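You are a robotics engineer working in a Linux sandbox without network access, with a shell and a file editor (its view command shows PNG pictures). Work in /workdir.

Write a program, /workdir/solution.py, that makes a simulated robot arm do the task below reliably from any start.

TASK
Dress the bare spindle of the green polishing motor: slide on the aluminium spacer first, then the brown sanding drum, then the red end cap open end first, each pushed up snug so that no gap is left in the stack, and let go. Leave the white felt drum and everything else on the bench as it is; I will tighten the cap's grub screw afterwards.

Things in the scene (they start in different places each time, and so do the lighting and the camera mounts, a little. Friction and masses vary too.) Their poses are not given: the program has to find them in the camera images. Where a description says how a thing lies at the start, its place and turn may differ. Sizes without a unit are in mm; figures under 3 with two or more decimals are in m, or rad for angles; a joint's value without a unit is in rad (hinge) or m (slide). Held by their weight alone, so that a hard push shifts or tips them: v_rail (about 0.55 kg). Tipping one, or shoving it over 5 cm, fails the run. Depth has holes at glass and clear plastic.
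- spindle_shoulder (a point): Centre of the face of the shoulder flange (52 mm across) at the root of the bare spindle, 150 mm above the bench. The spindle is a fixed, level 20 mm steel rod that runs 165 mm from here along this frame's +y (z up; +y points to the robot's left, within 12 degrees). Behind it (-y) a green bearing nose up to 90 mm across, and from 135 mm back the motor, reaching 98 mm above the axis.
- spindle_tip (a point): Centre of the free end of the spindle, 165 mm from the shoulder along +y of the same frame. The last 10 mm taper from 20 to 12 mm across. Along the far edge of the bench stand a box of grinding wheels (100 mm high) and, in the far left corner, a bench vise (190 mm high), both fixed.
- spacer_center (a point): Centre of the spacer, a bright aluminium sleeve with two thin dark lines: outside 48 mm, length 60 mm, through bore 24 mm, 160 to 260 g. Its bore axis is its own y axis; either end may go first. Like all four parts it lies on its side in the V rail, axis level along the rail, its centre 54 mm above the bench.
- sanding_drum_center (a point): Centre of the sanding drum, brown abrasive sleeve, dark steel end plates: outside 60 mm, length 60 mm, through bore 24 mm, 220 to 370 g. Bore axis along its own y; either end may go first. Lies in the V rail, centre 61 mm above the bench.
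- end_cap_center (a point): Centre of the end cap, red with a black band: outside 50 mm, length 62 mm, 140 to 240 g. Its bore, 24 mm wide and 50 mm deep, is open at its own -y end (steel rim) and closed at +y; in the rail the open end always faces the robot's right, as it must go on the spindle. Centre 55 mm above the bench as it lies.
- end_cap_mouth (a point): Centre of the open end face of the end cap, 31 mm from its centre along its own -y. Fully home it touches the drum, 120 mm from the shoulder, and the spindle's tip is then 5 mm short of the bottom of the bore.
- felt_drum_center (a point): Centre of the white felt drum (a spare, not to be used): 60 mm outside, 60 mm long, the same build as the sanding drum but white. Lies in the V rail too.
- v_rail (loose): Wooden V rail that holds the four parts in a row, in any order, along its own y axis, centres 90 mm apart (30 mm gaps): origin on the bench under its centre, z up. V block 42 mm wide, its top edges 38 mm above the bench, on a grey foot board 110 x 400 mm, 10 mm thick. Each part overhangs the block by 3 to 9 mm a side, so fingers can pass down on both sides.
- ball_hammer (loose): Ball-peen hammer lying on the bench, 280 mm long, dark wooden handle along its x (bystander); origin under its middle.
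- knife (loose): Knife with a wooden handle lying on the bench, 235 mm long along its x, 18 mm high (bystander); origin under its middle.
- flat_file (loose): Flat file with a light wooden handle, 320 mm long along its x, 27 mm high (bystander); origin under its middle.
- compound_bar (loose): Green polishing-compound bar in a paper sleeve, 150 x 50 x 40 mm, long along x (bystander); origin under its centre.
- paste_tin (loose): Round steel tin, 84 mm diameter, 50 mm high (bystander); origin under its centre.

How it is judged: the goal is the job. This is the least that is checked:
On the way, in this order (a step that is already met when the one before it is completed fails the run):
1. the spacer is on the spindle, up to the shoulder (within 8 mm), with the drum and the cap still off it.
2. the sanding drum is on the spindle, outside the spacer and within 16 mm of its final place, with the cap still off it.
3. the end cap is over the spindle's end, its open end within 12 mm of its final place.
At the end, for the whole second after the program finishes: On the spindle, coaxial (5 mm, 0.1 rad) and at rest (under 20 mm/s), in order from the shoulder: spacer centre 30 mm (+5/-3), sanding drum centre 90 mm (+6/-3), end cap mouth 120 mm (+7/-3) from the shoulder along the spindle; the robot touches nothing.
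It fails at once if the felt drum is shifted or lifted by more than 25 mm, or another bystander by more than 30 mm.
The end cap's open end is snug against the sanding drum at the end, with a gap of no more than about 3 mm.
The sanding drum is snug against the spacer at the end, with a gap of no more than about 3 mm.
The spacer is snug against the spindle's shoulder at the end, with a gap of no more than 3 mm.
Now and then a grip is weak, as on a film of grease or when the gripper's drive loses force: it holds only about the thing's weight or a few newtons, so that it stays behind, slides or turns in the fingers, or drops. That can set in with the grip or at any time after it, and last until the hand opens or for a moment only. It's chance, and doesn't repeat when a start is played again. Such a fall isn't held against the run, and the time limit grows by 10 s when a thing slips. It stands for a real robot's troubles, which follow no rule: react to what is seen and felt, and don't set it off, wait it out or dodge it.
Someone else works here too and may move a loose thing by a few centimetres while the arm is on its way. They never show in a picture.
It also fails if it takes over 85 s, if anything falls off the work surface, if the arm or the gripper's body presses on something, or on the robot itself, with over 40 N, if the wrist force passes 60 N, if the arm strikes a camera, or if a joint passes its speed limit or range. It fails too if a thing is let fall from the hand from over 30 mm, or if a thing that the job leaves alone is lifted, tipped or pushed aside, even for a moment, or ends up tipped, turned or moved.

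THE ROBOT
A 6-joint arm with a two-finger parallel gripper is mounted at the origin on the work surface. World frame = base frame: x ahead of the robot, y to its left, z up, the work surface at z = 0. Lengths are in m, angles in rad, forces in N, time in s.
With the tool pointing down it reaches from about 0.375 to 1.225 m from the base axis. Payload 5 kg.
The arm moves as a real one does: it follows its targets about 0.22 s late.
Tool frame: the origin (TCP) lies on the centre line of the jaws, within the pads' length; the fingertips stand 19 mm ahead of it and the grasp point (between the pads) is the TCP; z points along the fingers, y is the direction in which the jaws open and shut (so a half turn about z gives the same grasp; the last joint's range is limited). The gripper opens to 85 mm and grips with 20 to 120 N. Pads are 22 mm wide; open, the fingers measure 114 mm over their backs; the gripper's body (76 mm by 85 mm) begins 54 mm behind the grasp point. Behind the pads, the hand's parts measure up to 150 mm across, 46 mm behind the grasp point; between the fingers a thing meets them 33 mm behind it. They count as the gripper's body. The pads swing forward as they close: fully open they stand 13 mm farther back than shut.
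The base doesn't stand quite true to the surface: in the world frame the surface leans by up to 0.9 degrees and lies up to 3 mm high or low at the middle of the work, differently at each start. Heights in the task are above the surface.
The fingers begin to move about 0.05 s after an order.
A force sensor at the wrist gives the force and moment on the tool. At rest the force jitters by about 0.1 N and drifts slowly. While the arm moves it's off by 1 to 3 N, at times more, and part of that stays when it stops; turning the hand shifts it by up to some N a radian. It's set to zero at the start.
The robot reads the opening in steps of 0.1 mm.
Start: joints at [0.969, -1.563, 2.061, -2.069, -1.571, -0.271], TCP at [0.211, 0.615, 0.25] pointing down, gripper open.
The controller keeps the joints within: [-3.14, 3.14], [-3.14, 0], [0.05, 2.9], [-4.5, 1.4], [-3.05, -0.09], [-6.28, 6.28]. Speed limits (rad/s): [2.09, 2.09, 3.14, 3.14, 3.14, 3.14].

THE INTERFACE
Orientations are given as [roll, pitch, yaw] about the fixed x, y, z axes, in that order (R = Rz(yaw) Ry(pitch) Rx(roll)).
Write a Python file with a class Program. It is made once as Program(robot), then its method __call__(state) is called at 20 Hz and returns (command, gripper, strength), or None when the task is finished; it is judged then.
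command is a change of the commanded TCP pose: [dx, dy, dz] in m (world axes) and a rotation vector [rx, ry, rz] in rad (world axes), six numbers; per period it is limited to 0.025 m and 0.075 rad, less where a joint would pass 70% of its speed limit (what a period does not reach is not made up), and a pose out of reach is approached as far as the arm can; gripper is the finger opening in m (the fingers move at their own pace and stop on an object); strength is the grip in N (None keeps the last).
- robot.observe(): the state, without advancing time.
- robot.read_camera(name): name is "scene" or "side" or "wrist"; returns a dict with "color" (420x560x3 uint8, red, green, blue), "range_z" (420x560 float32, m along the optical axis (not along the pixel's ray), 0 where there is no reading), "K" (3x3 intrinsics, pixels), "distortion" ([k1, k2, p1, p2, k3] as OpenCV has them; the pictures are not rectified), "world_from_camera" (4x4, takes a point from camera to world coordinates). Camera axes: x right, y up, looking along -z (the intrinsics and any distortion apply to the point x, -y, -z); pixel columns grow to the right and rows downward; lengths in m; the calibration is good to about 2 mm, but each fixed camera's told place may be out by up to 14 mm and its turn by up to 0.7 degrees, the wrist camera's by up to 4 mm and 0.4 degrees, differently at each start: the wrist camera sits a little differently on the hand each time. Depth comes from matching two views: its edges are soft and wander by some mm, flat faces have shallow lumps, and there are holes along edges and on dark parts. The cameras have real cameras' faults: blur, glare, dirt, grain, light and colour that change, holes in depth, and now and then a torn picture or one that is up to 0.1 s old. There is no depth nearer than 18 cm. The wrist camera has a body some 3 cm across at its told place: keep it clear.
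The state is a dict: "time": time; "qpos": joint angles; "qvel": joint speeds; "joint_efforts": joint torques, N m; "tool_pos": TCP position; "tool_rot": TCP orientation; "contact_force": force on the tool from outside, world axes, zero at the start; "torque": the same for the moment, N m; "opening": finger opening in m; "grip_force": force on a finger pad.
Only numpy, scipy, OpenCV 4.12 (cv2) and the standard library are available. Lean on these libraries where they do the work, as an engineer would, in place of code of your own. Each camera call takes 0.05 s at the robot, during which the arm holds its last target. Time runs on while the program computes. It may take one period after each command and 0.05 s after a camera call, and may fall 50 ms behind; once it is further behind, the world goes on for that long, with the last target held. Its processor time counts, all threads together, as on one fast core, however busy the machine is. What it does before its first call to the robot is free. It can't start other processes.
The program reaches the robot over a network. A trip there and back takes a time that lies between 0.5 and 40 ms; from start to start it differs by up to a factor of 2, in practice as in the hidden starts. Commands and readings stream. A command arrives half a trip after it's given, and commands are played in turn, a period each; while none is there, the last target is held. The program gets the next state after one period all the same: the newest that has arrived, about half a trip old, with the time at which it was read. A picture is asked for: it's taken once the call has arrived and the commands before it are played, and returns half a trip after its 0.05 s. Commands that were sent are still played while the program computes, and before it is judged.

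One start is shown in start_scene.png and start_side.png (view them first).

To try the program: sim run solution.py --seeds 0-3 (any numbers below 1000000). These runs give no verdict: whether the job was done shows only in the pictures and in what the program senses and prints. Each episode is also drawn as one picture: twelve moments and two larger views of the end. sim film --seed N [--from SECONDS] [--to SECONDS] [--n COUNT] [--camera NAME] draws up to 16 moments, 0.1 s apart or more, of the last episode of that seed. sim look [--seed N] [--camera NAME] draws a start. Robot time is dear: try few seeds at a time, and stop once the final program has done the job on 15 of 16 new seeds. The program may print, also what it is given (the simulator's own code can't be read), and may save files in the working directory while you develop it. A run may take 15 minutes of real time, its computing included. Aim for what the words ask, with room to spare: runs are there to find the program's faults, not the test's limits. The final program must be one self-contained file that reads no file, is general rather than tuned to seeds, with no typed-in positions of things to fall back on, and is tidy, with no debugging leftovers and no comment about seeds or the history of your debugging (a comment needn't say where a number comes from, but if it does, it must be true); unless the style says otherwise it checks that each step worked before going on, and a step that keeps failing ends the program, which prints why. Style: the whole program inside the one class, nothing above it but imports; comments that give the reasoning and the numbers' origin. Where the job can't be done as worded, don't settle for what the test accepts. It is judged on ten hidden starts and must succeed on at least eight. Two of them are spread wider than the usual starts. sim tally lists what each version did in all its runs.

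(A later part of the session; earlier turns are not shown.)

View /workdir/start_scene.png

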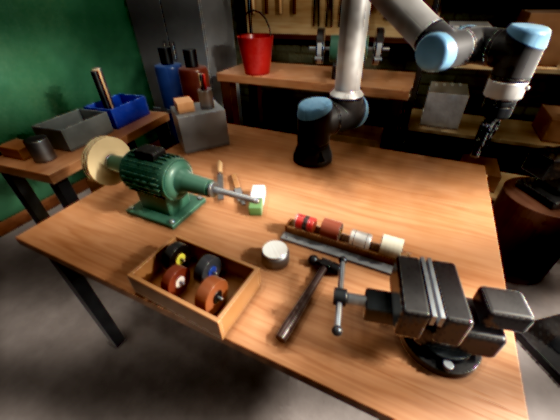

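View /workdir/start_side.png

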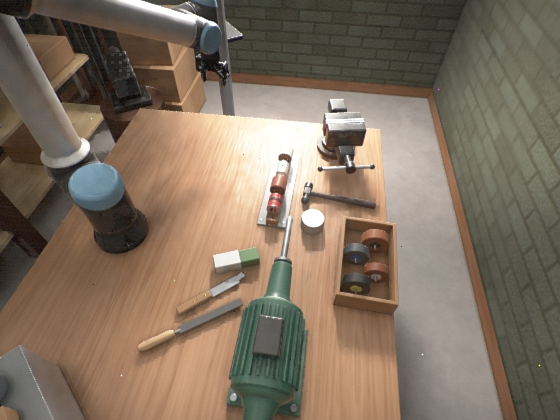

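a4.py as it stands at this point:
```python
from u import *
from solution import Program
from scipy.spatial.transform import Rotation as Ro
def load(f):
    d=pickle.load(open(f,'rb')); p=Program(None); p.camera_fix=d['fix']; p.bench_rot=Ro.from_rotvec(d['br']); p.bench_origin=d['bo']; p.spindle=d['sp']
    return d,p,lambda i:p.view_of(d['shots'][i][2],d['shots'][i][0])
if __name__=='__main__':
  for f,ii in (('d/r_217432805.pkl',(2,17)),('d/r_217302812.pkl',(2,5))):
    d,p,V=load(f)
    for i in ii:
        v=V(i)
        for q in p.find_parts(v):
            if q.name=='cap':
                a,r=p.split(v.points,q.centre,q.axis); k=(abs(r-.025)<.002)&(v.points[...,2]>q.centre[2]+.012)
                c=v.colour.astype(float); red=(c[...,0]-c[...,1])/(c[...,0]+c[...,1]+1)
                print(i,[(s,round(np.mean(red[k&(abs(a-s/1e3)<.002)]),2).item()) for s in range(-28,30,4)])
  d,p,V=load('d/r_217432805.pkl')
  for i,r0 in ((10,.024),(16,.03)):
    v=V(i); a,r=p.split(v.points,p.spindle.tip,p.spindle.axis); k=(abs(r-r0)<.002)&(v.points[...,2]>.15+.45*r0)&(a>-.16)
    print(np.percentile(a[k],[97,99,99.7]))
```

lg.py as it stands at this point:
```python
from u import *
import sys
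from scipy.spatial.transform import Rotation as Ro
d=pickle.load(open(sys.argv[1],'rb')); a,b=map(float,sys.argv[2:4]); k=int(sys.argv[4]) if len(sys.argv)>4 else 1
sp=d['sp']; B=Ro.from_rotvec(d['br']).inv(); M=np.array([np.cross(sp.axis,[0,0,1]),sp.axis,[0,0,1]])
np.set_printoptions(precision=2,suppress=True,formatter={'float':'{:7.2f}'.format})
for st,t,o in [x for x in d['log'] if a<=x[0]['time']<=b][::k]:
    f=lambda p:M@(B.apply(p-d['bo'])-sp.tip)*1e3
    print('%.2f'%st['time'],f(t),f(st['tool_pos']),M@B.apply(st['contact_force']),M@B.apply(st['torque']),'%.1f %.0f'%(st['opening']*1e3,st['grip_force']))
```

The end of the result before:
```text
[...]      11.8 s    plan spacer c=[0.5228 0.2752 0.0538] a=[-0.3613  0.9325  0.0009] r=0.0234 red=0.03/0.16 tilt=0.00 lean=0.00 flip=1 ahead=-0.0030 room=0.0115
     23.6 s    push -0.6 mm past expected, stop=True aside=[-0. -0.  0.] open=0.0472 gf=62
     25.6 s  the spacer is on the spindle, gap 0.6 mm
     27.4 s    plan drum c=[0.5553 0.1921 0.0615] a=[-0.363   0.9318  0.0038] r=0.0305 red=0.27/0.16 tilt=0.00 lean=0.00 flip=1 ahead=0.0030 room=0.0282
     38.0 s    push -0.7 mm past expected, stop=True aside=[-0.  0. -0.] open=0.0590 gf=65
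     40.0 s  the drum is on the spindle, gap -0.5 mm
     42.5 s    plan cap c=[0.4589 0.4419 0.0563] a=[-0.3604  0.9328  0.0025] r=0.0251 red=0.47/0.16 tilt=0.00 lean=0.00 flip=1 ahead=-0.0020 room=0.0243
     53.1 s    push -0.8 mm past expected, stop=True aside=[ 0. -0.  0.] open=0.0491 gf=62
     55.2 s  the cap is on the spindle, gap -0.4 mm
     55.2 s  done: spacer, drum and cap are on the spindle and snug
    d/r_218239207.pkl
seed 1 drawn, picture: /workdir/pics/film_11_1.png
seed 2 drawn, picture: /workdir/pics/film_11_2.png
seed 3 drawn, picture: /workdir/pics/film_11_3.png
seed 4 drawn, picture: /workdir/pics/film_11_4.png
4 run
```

View /workdir/pics/film_11_2.png

```bash
cd /workdir; cat > a5.py <<'E'
from a4 import *
import sys
for f in sys.argv[1:]:
    d,p,V=load(f); n=len(d['shots']); v=V(n-1); s=p.spindle
    P=v.points[v.points[...,2]>.16]; a,r=p.split(P,s.tip,s.axis); k=(a>-.04)&(a<.012)&(r<.03)
    c,ax,R,m=p.fit_cylinder(P[k],s.tip-.014*s.axis,s.axis,.025); print(f,'cap off',(c-s.tip+.014*s.axis)*1e3,'tilt',ax-s.axis)
    for i in range(3,9):
        v=V(i); r=p.measure_spindle(v)
        if r: 
            a,rad=p.split(v.points,r.tip,r.axis); k=(rad>.014)&(rad<.022)&(abs(a+.165)<.006)&(v.points[...,2]>.155)
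            print('   ',i,(r.tip-s.tip)*1e3,k.sum(),np.median(a[k])*1e3)
E
python3 a5.py d/r_218242790.pkl d/r_218222923.pkl d/r_218227489.pkl d/r_218239207.pkl; python3 lg.py d/r_218227489.pkl 12.5 23 3
```

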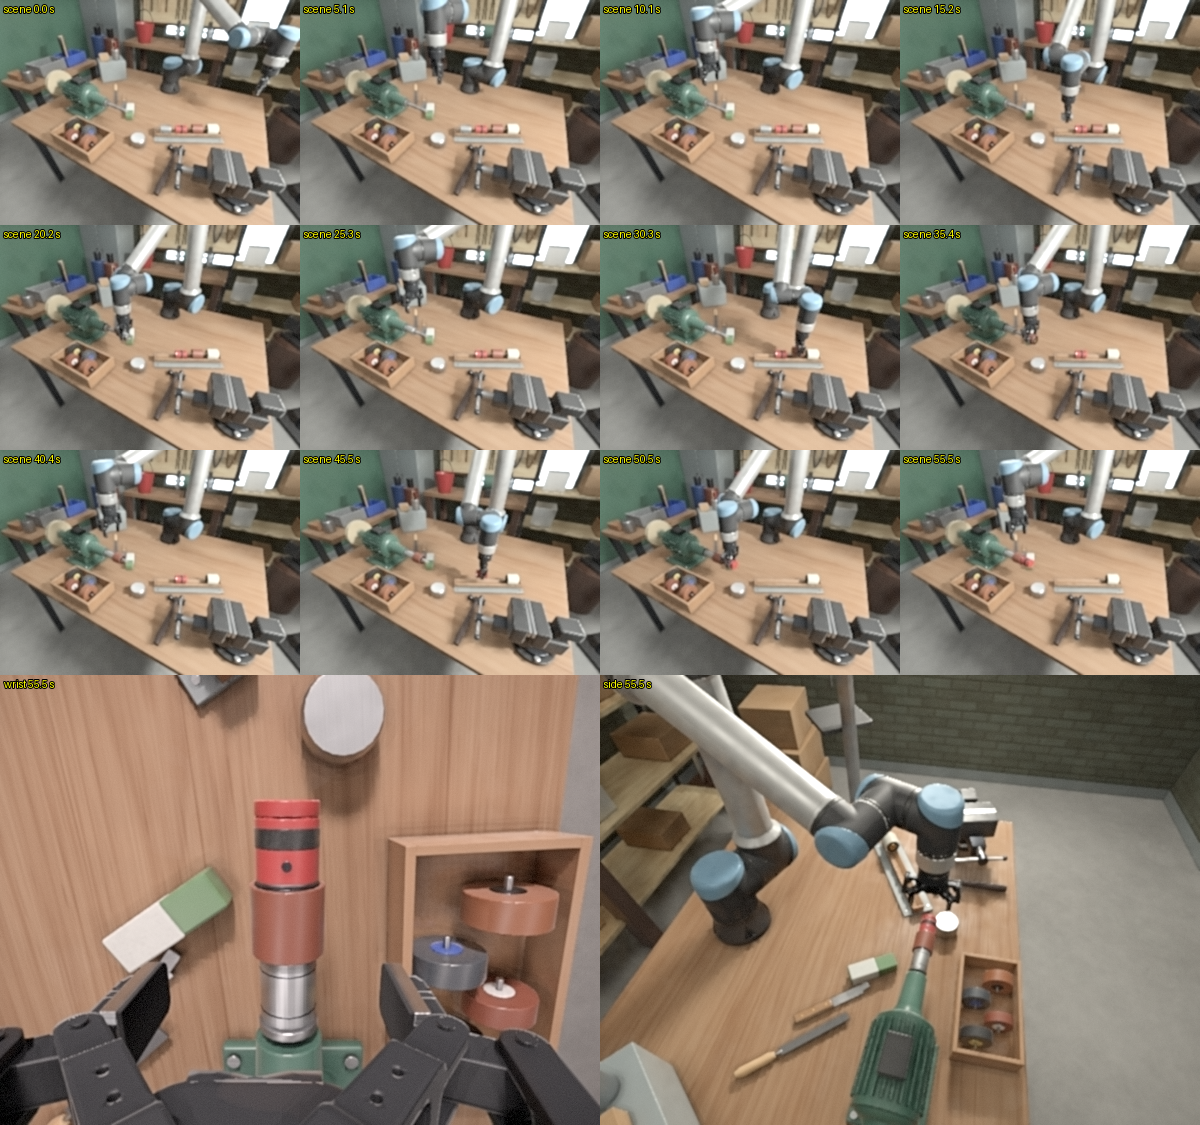

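```text
d/r_218242790.pkl cap off [-0.086  -0.015  -2.0618] tilt [-0.0032 -0.0006 -0.0073]
    3 [-0.0723  0.4733 -0.1561] 73 -163.74282834355068
    4 [ 0.0029 -0.0065  0.0382] 61 -163.287063165398
    5 [ 0.2945  0.12   -0.0103] 128 -165.0711040687265
    6 [-0.0002  0.0001 -0.0381] 184 -164.8970760126978
d/r_218222923.pkl cap off [ 0.0208 -0.0017 -2.2172] tilt [ 0.0101 -0.0009 -0.0102]
    3 [-0.2066 -0.5198 -0.0962] 171 -162.62411510099744
    4 [ 0.024  -0.0036 -0.0712] 175 -163.0130843070851
    5 [-0.0285 -0.1125  0.1373] 229 -163.12873526927217
    6 [-0.     -0.0002  0.0711] 223 -163.36550336820196
d/r_218227489.pkl cap off [ 0.1128  0.0129 -2.04  ] tilt [-0.002  -0.0002 -0.0026]
    3 [-0.1681  0.0194  0.0459] 145 -162.8739758383642
    4 [-0.0145 -0.0033  0.0972] 140 -162.67285035453222
    5 [ 0.1304 -0.2827  0.1167] 193 -163.28734541672378
    6 [ 0.      0.     -0.0969] 200 -163.46994534844254
d/r_218239207.pkl cap off [-0.0453  0.0077 -1.9846] tilt [-0.0055  0.0009 -0.0071]
    3 [0.452  1.1931 0.0516] 118 -164.71215097116112
    4 [-0.0076 -0.0009  0.0905] 119 -163.4326967847343
    5 [-0.0605 -0.0402  0.0246] 217 -165.0205903108597
    6 [ 0.      0.     -0.0905] 214 -165.34776175759558
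12.50 [-166.47   58.23  -67.14] [-166.41   58.19  -54.65] [  -0.25    0.11    0.38] [  -0.02    0.05    0.02] 68.0 0
12.65 [-166.47   58.25  -77.00] [-166.36   58.18  -60.18] [  -0.41   -0.13    0.44] [  -0.01    0.03    0.00] 68.0 0
12.80 [-166.47   58.26  -86.85] [-166.38   58.21  -68.78] [  -0.50   -0.00    0.17] [  -0.01    0.05    0.01] 68.0 0
12.95 [-166.47   58.27  -96.05] [-166.37   58.21  -78.35] [   0.53    0.71    0.04] [  -0.02    0.04    0.00] 68.0 0
13.10 [-166.47   58.27 -100.00] [-166.37   58.21  -88.04] [  -0.69    0.08   -0.28] [  -0.01    0.05    0.01] 68.0 0
13.25 [-166.47   58.27 -100.00] [-166.48   58.27  -95.66] [  -0.99   -0.01   -0.56] [  -0.00    0.04    0.01] 68.0 0
13.40 [-166.47   58.27 -100.00] [-166.53   58.29  -98.91] [  -0.66    0.15    0.06] [  -0.02    0.04   -0.00] 68.0 0
13.55 [-166.47   58.27 -100.00] [-166.48   58.26  -99.76] [  -0.59    0.32   -0.23] [  -0.02    0.02   -0.01] 68.0 0
13.70 [-166.47   58.27 -100.00] [-166.48   58.27  -99.96] [  -0.41    0.36   -0.27] [  -0.01    0.03    0.01] 64.5 0
13.85 [-166.47   58.27 -100.00] [-166.22   58.17  -99.78] [  -5.26    1.92   11.22] [   0.55    1.43    0.13] 47.0 60
14.00 [-166.47   58.27  -94.14] [-166.26   58.18  -99.79] [  -4.19    1.42    9.88] [   0.30    1.08    0.13] 47.0 60
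14.15 [-166.47   58.24  -70.74] [-166.62   58.30  -98.77] [  -1.29    0.25   -3.08] [   0.01    0.04   -0.00] 47.0 62
14.30 [-166.47   58.20  -41.49] [-166.75   58.32  -88.20] [   0.15    1.10   -3.54] [  -0.01    0.04    0.00] 47.0 62
14.45 [-166.47   58.17  -14.19] [-166.30   58.14  -65.45] [  -0.62    1.27   -3.13] [  -0.01    0.03    0.00] 47.0 62
14.60 [-166.47   58.16   -2.49] [-165.95   58.00  -38.04] [  -0.63   -0.75   -2.01] [   0.00    0.04   -0.01] 47.0 62
14.75 [-166.47   58.16   -2.49] [-165.94   57.98  -15.60] [  -0.47    1.95   -1.08] [  -0.00    0.03   -0.00] 47.0 62
14.90 [-152.20   56.77   -2.53] [-166.23   58.09   -5.82] [  -1.25   -0.06   -2.12] [  -0.00    0.07    0.01] 47.0 62
15.05 [-118.91   53.54   -2.63] [-162.41   57.82   -3.44] [  -2.74   -0.41   -2.59] [   0.00    0.25    0.00] 47.0 62
15.20 [ -83.24   50.08   -2.74] [-143.85   55.93   -2.60] [  -1.59    0.59   -1.67] [   0.01    0.21    0.00] 47.0 62
15.35 [ -47.56   46.62   -2.85] [-113.18   52.76   -2.19] [  -0.59    1.39   -3.13] [  -0.02    0.07    0.01] 47.0 62
15.50 [ -14.27   43.38   -2.96] [ -78.70   49.36   -2.21] [   0.61    0.38   -1.79] [  -0.02    0.05    0.01] 47.0 62
15.65 [  -0.00   42.00   -3.00] [ -43.59   45.92   -2.33] [   2.20    0.95   -1.35] [  -0.01   -0.05   -0.01] 46.7 69
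15.80 [  -0.00   42.00   -3.00] [ -16.01   43.31   -2.67] [   1.32    0.22   -3.42] [  -0.01   -0.18    0.01] 46.7 69
15.95 [  -0.00   42.00   -3.00] [  -4.17   42.32   -2.98] [   0.28    0.25   -2.45] [   0.00   -0.06   -0.01] 46.7 69
16.10 [  -0.00   42.00   -3.00] [  -1.09   42.08   -3.15] [  -0.53    0.49   -3.13] [   0.01    0.01   -0.00] 46.7 69
16.25 [  -0.00   42.00   -3.00] [  -0.35   42.05   -3.18] [  -0.54    0.22   -2.30] [  -0.00    0.03    0.02] 46.7 69
16.40 [  -0.00   41.00   -3.00] [  -0.21   42.04   -3.17] [  -0.88    0.09   -2.44] [   0.00    0.03    0.01] 46.7 69
16.55 [  -0.00   39.50   -3.00] [  -0.17   41.75   -3.20] [  -0.53    0.28   -2.46] [   0.01    0.04    0.00] 46.7 69
16.70 [  -0.00   38.00   -3.00] [  -0.16   40.70   -3.19] [  -0.80    0.09   -2.01] [   0.01    0.04   -0.01] 46.7 69
16.85 [  -0.00   36.50   -3.00] [  -0.14   39.33   -3.17] [  -0.49    0.43   -2.76] [   0.00    0.04    0.00] 46.7 69
17.00 [  -0.00   35.00   -3.00] [  -0.16   37.85   -3.18] [  -0.57    0.46   -2.28] [  -0.02    0.05    0.01] 46.7 69
17.15 [  -0.00   33.50   -3.00] [  -0.14   36.35   -3.19] [  -0.30    0.59   -2.60] [  -0.01    0.03   -0.01] 46.7 69
17.30 [  -0.00   32.00   -3.00] [  -0.14   34.85   -3.17] [  -0.25    0.24   -2.63] [  -0.00    0.04    0.00] 46.7 69
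17.45 [  -0.00   30.50   -3.00] [  -0.16   33.36   -3.20] [  -0.49    0.36   -2.75] [  -0.01    0.03   -0.00] 46.7 69
17.60 [  -0.00   29.00   -3.00] [  -0.16   31.85   -3.20] [  -0.40    0.74   -2.42] [   0.00    0.04    0.01] 46.7 69
17.75 [  -0.00   27.50   -3.00] [  -0.15   30.33   -3.17] [  -0.19    0.14   -2.40] [   0.00    0.03    0.00] 46.7 69
17.90 [  -0.00   26.00   -3.00] [  -0.17   28.84   -3.18] [  -0.93    0.34   -2.61] [   0.01    0.05    0.02] 46.7 69
18.05 [  -0.00   24.50   -3.00] [  -0.15   27.36   -3.16] [  -0.64    0.38   -2.47] [  -0.00    0.03    0.01] 46.7 69
18.20 [  -0.00   23.00   -3.00] [  -0.15   25.85   -3.19] [  -0.29    0.06   -2.29] [   0.00    0.03    0.01] 46.7 69
18.35 [  -0.00   21.50   -3.00] [  -0.17   24.36   -3.19] [  -0.30    0.73   -2.14] [  -0.00    0.04   -0.01] 46.7 69
18.50 [  -0.00   20.00   -3.00] [  -0.11   22.85   -3.14] [  -0.65    1.61   -0.52] [   0.25    0.19   -0.02] 46.7 69
18.65 [  -0.30   19.20   -2.27] [  -0.05   21.53   -3.03] [  -1.99    6.26    2.24] [   1.39    0.48   -0.07] 46.7 70
18.80 [  -0.40   18.75   -1.92] [  -0.10   20.01   -2.66] [  -2.18    1.32    1.91] [   0.08    0.48   -0.06] 46.7 70
18.95 [  -0.40   17.25   -1.92] [  -0.37   19.26   -2.39] [  -0.60    0.72   -1.94] [   0.01    0.07    0.00] 46.7 69
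19.10 [  -0.40   12.75   -1.92] [  -0.50   18.37   -2.20] [  -0.45    0.40   -2.59] [   0.01    0.03   -0.00] 46.7 69
19.25 [  -0.40    2.25   -1.92] [  -0.56   16.40   -2.14] [  -0.36    0.42   -1.98] [   0.05    0.04    0.01] 46.7 69
19.40 [  -0.40   -8.25   -1.92] [  -0.53   10.06   -2.10] [  -0.09   -0.31   -2.78] [   0.03    0.04   -0.00] 46.7 69
19.55 [  -0.40  -18.75   -1.92] [  -0.49    0.65   -2.07] [   1.05    0.63   -2.63] [   0.01    0.04   -0.00] 46.7 69
19.70 [  -0.40  -29.25   -1.92] [  -0.48   -9.59   -2.08] [   0.74    0.55   -2.34] [   0.00    0.03    0.00] 46.7 69
19.85 [  -0.40  -39.75   -1.92] [  -0.51  -20.02   -2.10] [   0.27   -0.31   -2.82] [   0.01    0.04    0.02] 46.7 69
20.00 [  -0.40  -50.25   -1.92] [  -0.47  -30.51   -2.09] [  -0.84    1.06   -1.89] [  -0.00    0.04    0.01] 46.7 69
20.15 [  -0.40  -60.75   -1.92] [  -0.50  -41.01   -2.11] [  -1.43   -0.18   -3.06] [   0.01    0.05    0.00] 46.7 69
20.30 [  -0.40  -71.25   -1.92] [  -0.46  -51.49   -2.08] [  -0.81    1.42   -3.45] [  -0.01    0.04    0.00] 46.7 69
20.45 [  -0.40  -81.75   -1.92] [  -0.49  -61.97   -2.11] [  -0.86   -0.25   -2.30] [  -0.00    0.03    0.00] 46.7 69
20.60 [  -0.40  -92.25   -1.92] [  -0.46  -72.50   -2.08] [  -0.52    0.48   -1.99] [  -0.01    0.03    0.00] 46.7 69
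20.75 [  -0.40 -102.75   -1.92] [  -0.47  -82.98   -2.08] [  -1.23   -0.33   -2.16] [  -0.01    0.03    0.01] 46.7 69
20.90 [  -0.40 -113.25   -1.92] [  -0.47  -93.49   -2.08] [  -0.57    0.61   -1.58] [   0.00    0.03    0.00] 46.7 69
21.05 [  -0.40 -122.49   -1.92] [  -0.49 -103.95   -2.12] [  -1.09    0.75   -3.07] [  -0.01    0.04    0.00] 46.7 69
21.20 [  -0.40 -126.11   -1.92] [  -0.47 -114.27   -2.07] [   0.61    0.46   -2.41] [  -0.05    0.03   -0.00] 46.7 69
21.35 [  -0.40 -127.68   -1.92] [  -0.50 -121.74   -2.10] [  -0.67    0.58   -2.96] [  -0.06    0.03    0.00] 46.7 69
21.50 [  -0.40 -129.18   -1.92] [  -0.51 -125.57   -2.07] [  -0.34    0.71   -2.09] [  -0.04    0.04    0.01] 46.7 69
21.65 [  -0.40 -130.68   -1.92] [  -0.52 -127.62   -2.09] [  -0.62    0.27   -2.54] [  -0.01    0.04    0.01] 46.7 69
21.80 [  -0.40 -132.18   -1.92] [  -0.52 -129.24   -2.10] [  -0.48    0.04   -2.49] [  -0.00    0.03    0.01] 46.7 69
21.95 [  -0.40 -133.68   -1.92] [  -0.54 -130.76   -2.12] [  -0.64    0.47   -2.19] [   0.01    0.04   -0.00] 46.7 69
22.10 [  -0.40 -135.18   -1.92] [  -0.52 -132.29   -2.10] [  -0.47    0.42   -2.51] [   0.00    0.03    0.01] 46.7 69
22.25 [  -0.40 -133.65   -1.92] [  -0.58 -133.35   -2.27] [  -0.12   12.69   -0.37] [   3.14   -0.09    0.06] 46.7 69
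22.40 [  -0.40 -133.65   -1.92] [  -0.60 -133.45   -2.38] [  -1.20   21.01    4.40] [   5.41    0.19   -0.07] 46.7 70
22.55 [  -0.40 -133.65   -1.92] [  -0.57 -133.23   -2.33] [   1.49    9.23   -2.35] [   2.32   -0.44    0.01] 46.7 69
22.70 [  -0.40 -133.65   -1.92] [  -0.62 -133.25   -2.29] [  -0.72   -0.11    0.43] [  -0.08    0.05    0.01] 50.2 0
22.85 [  -0.40 -133.65   -1.92] [  -0.39 -133.67   -1.91] [  -0.29    0.59    0.03] [  -0.01    0.02   -0.01] 71.7 0
23.00 [  -0.40 -133.65   -1.92] [  -0.36 -133.68   -1.89] [  -0.50    0.38   -0.13] [  -0.00    0.02    0.02] 85.0 0
```

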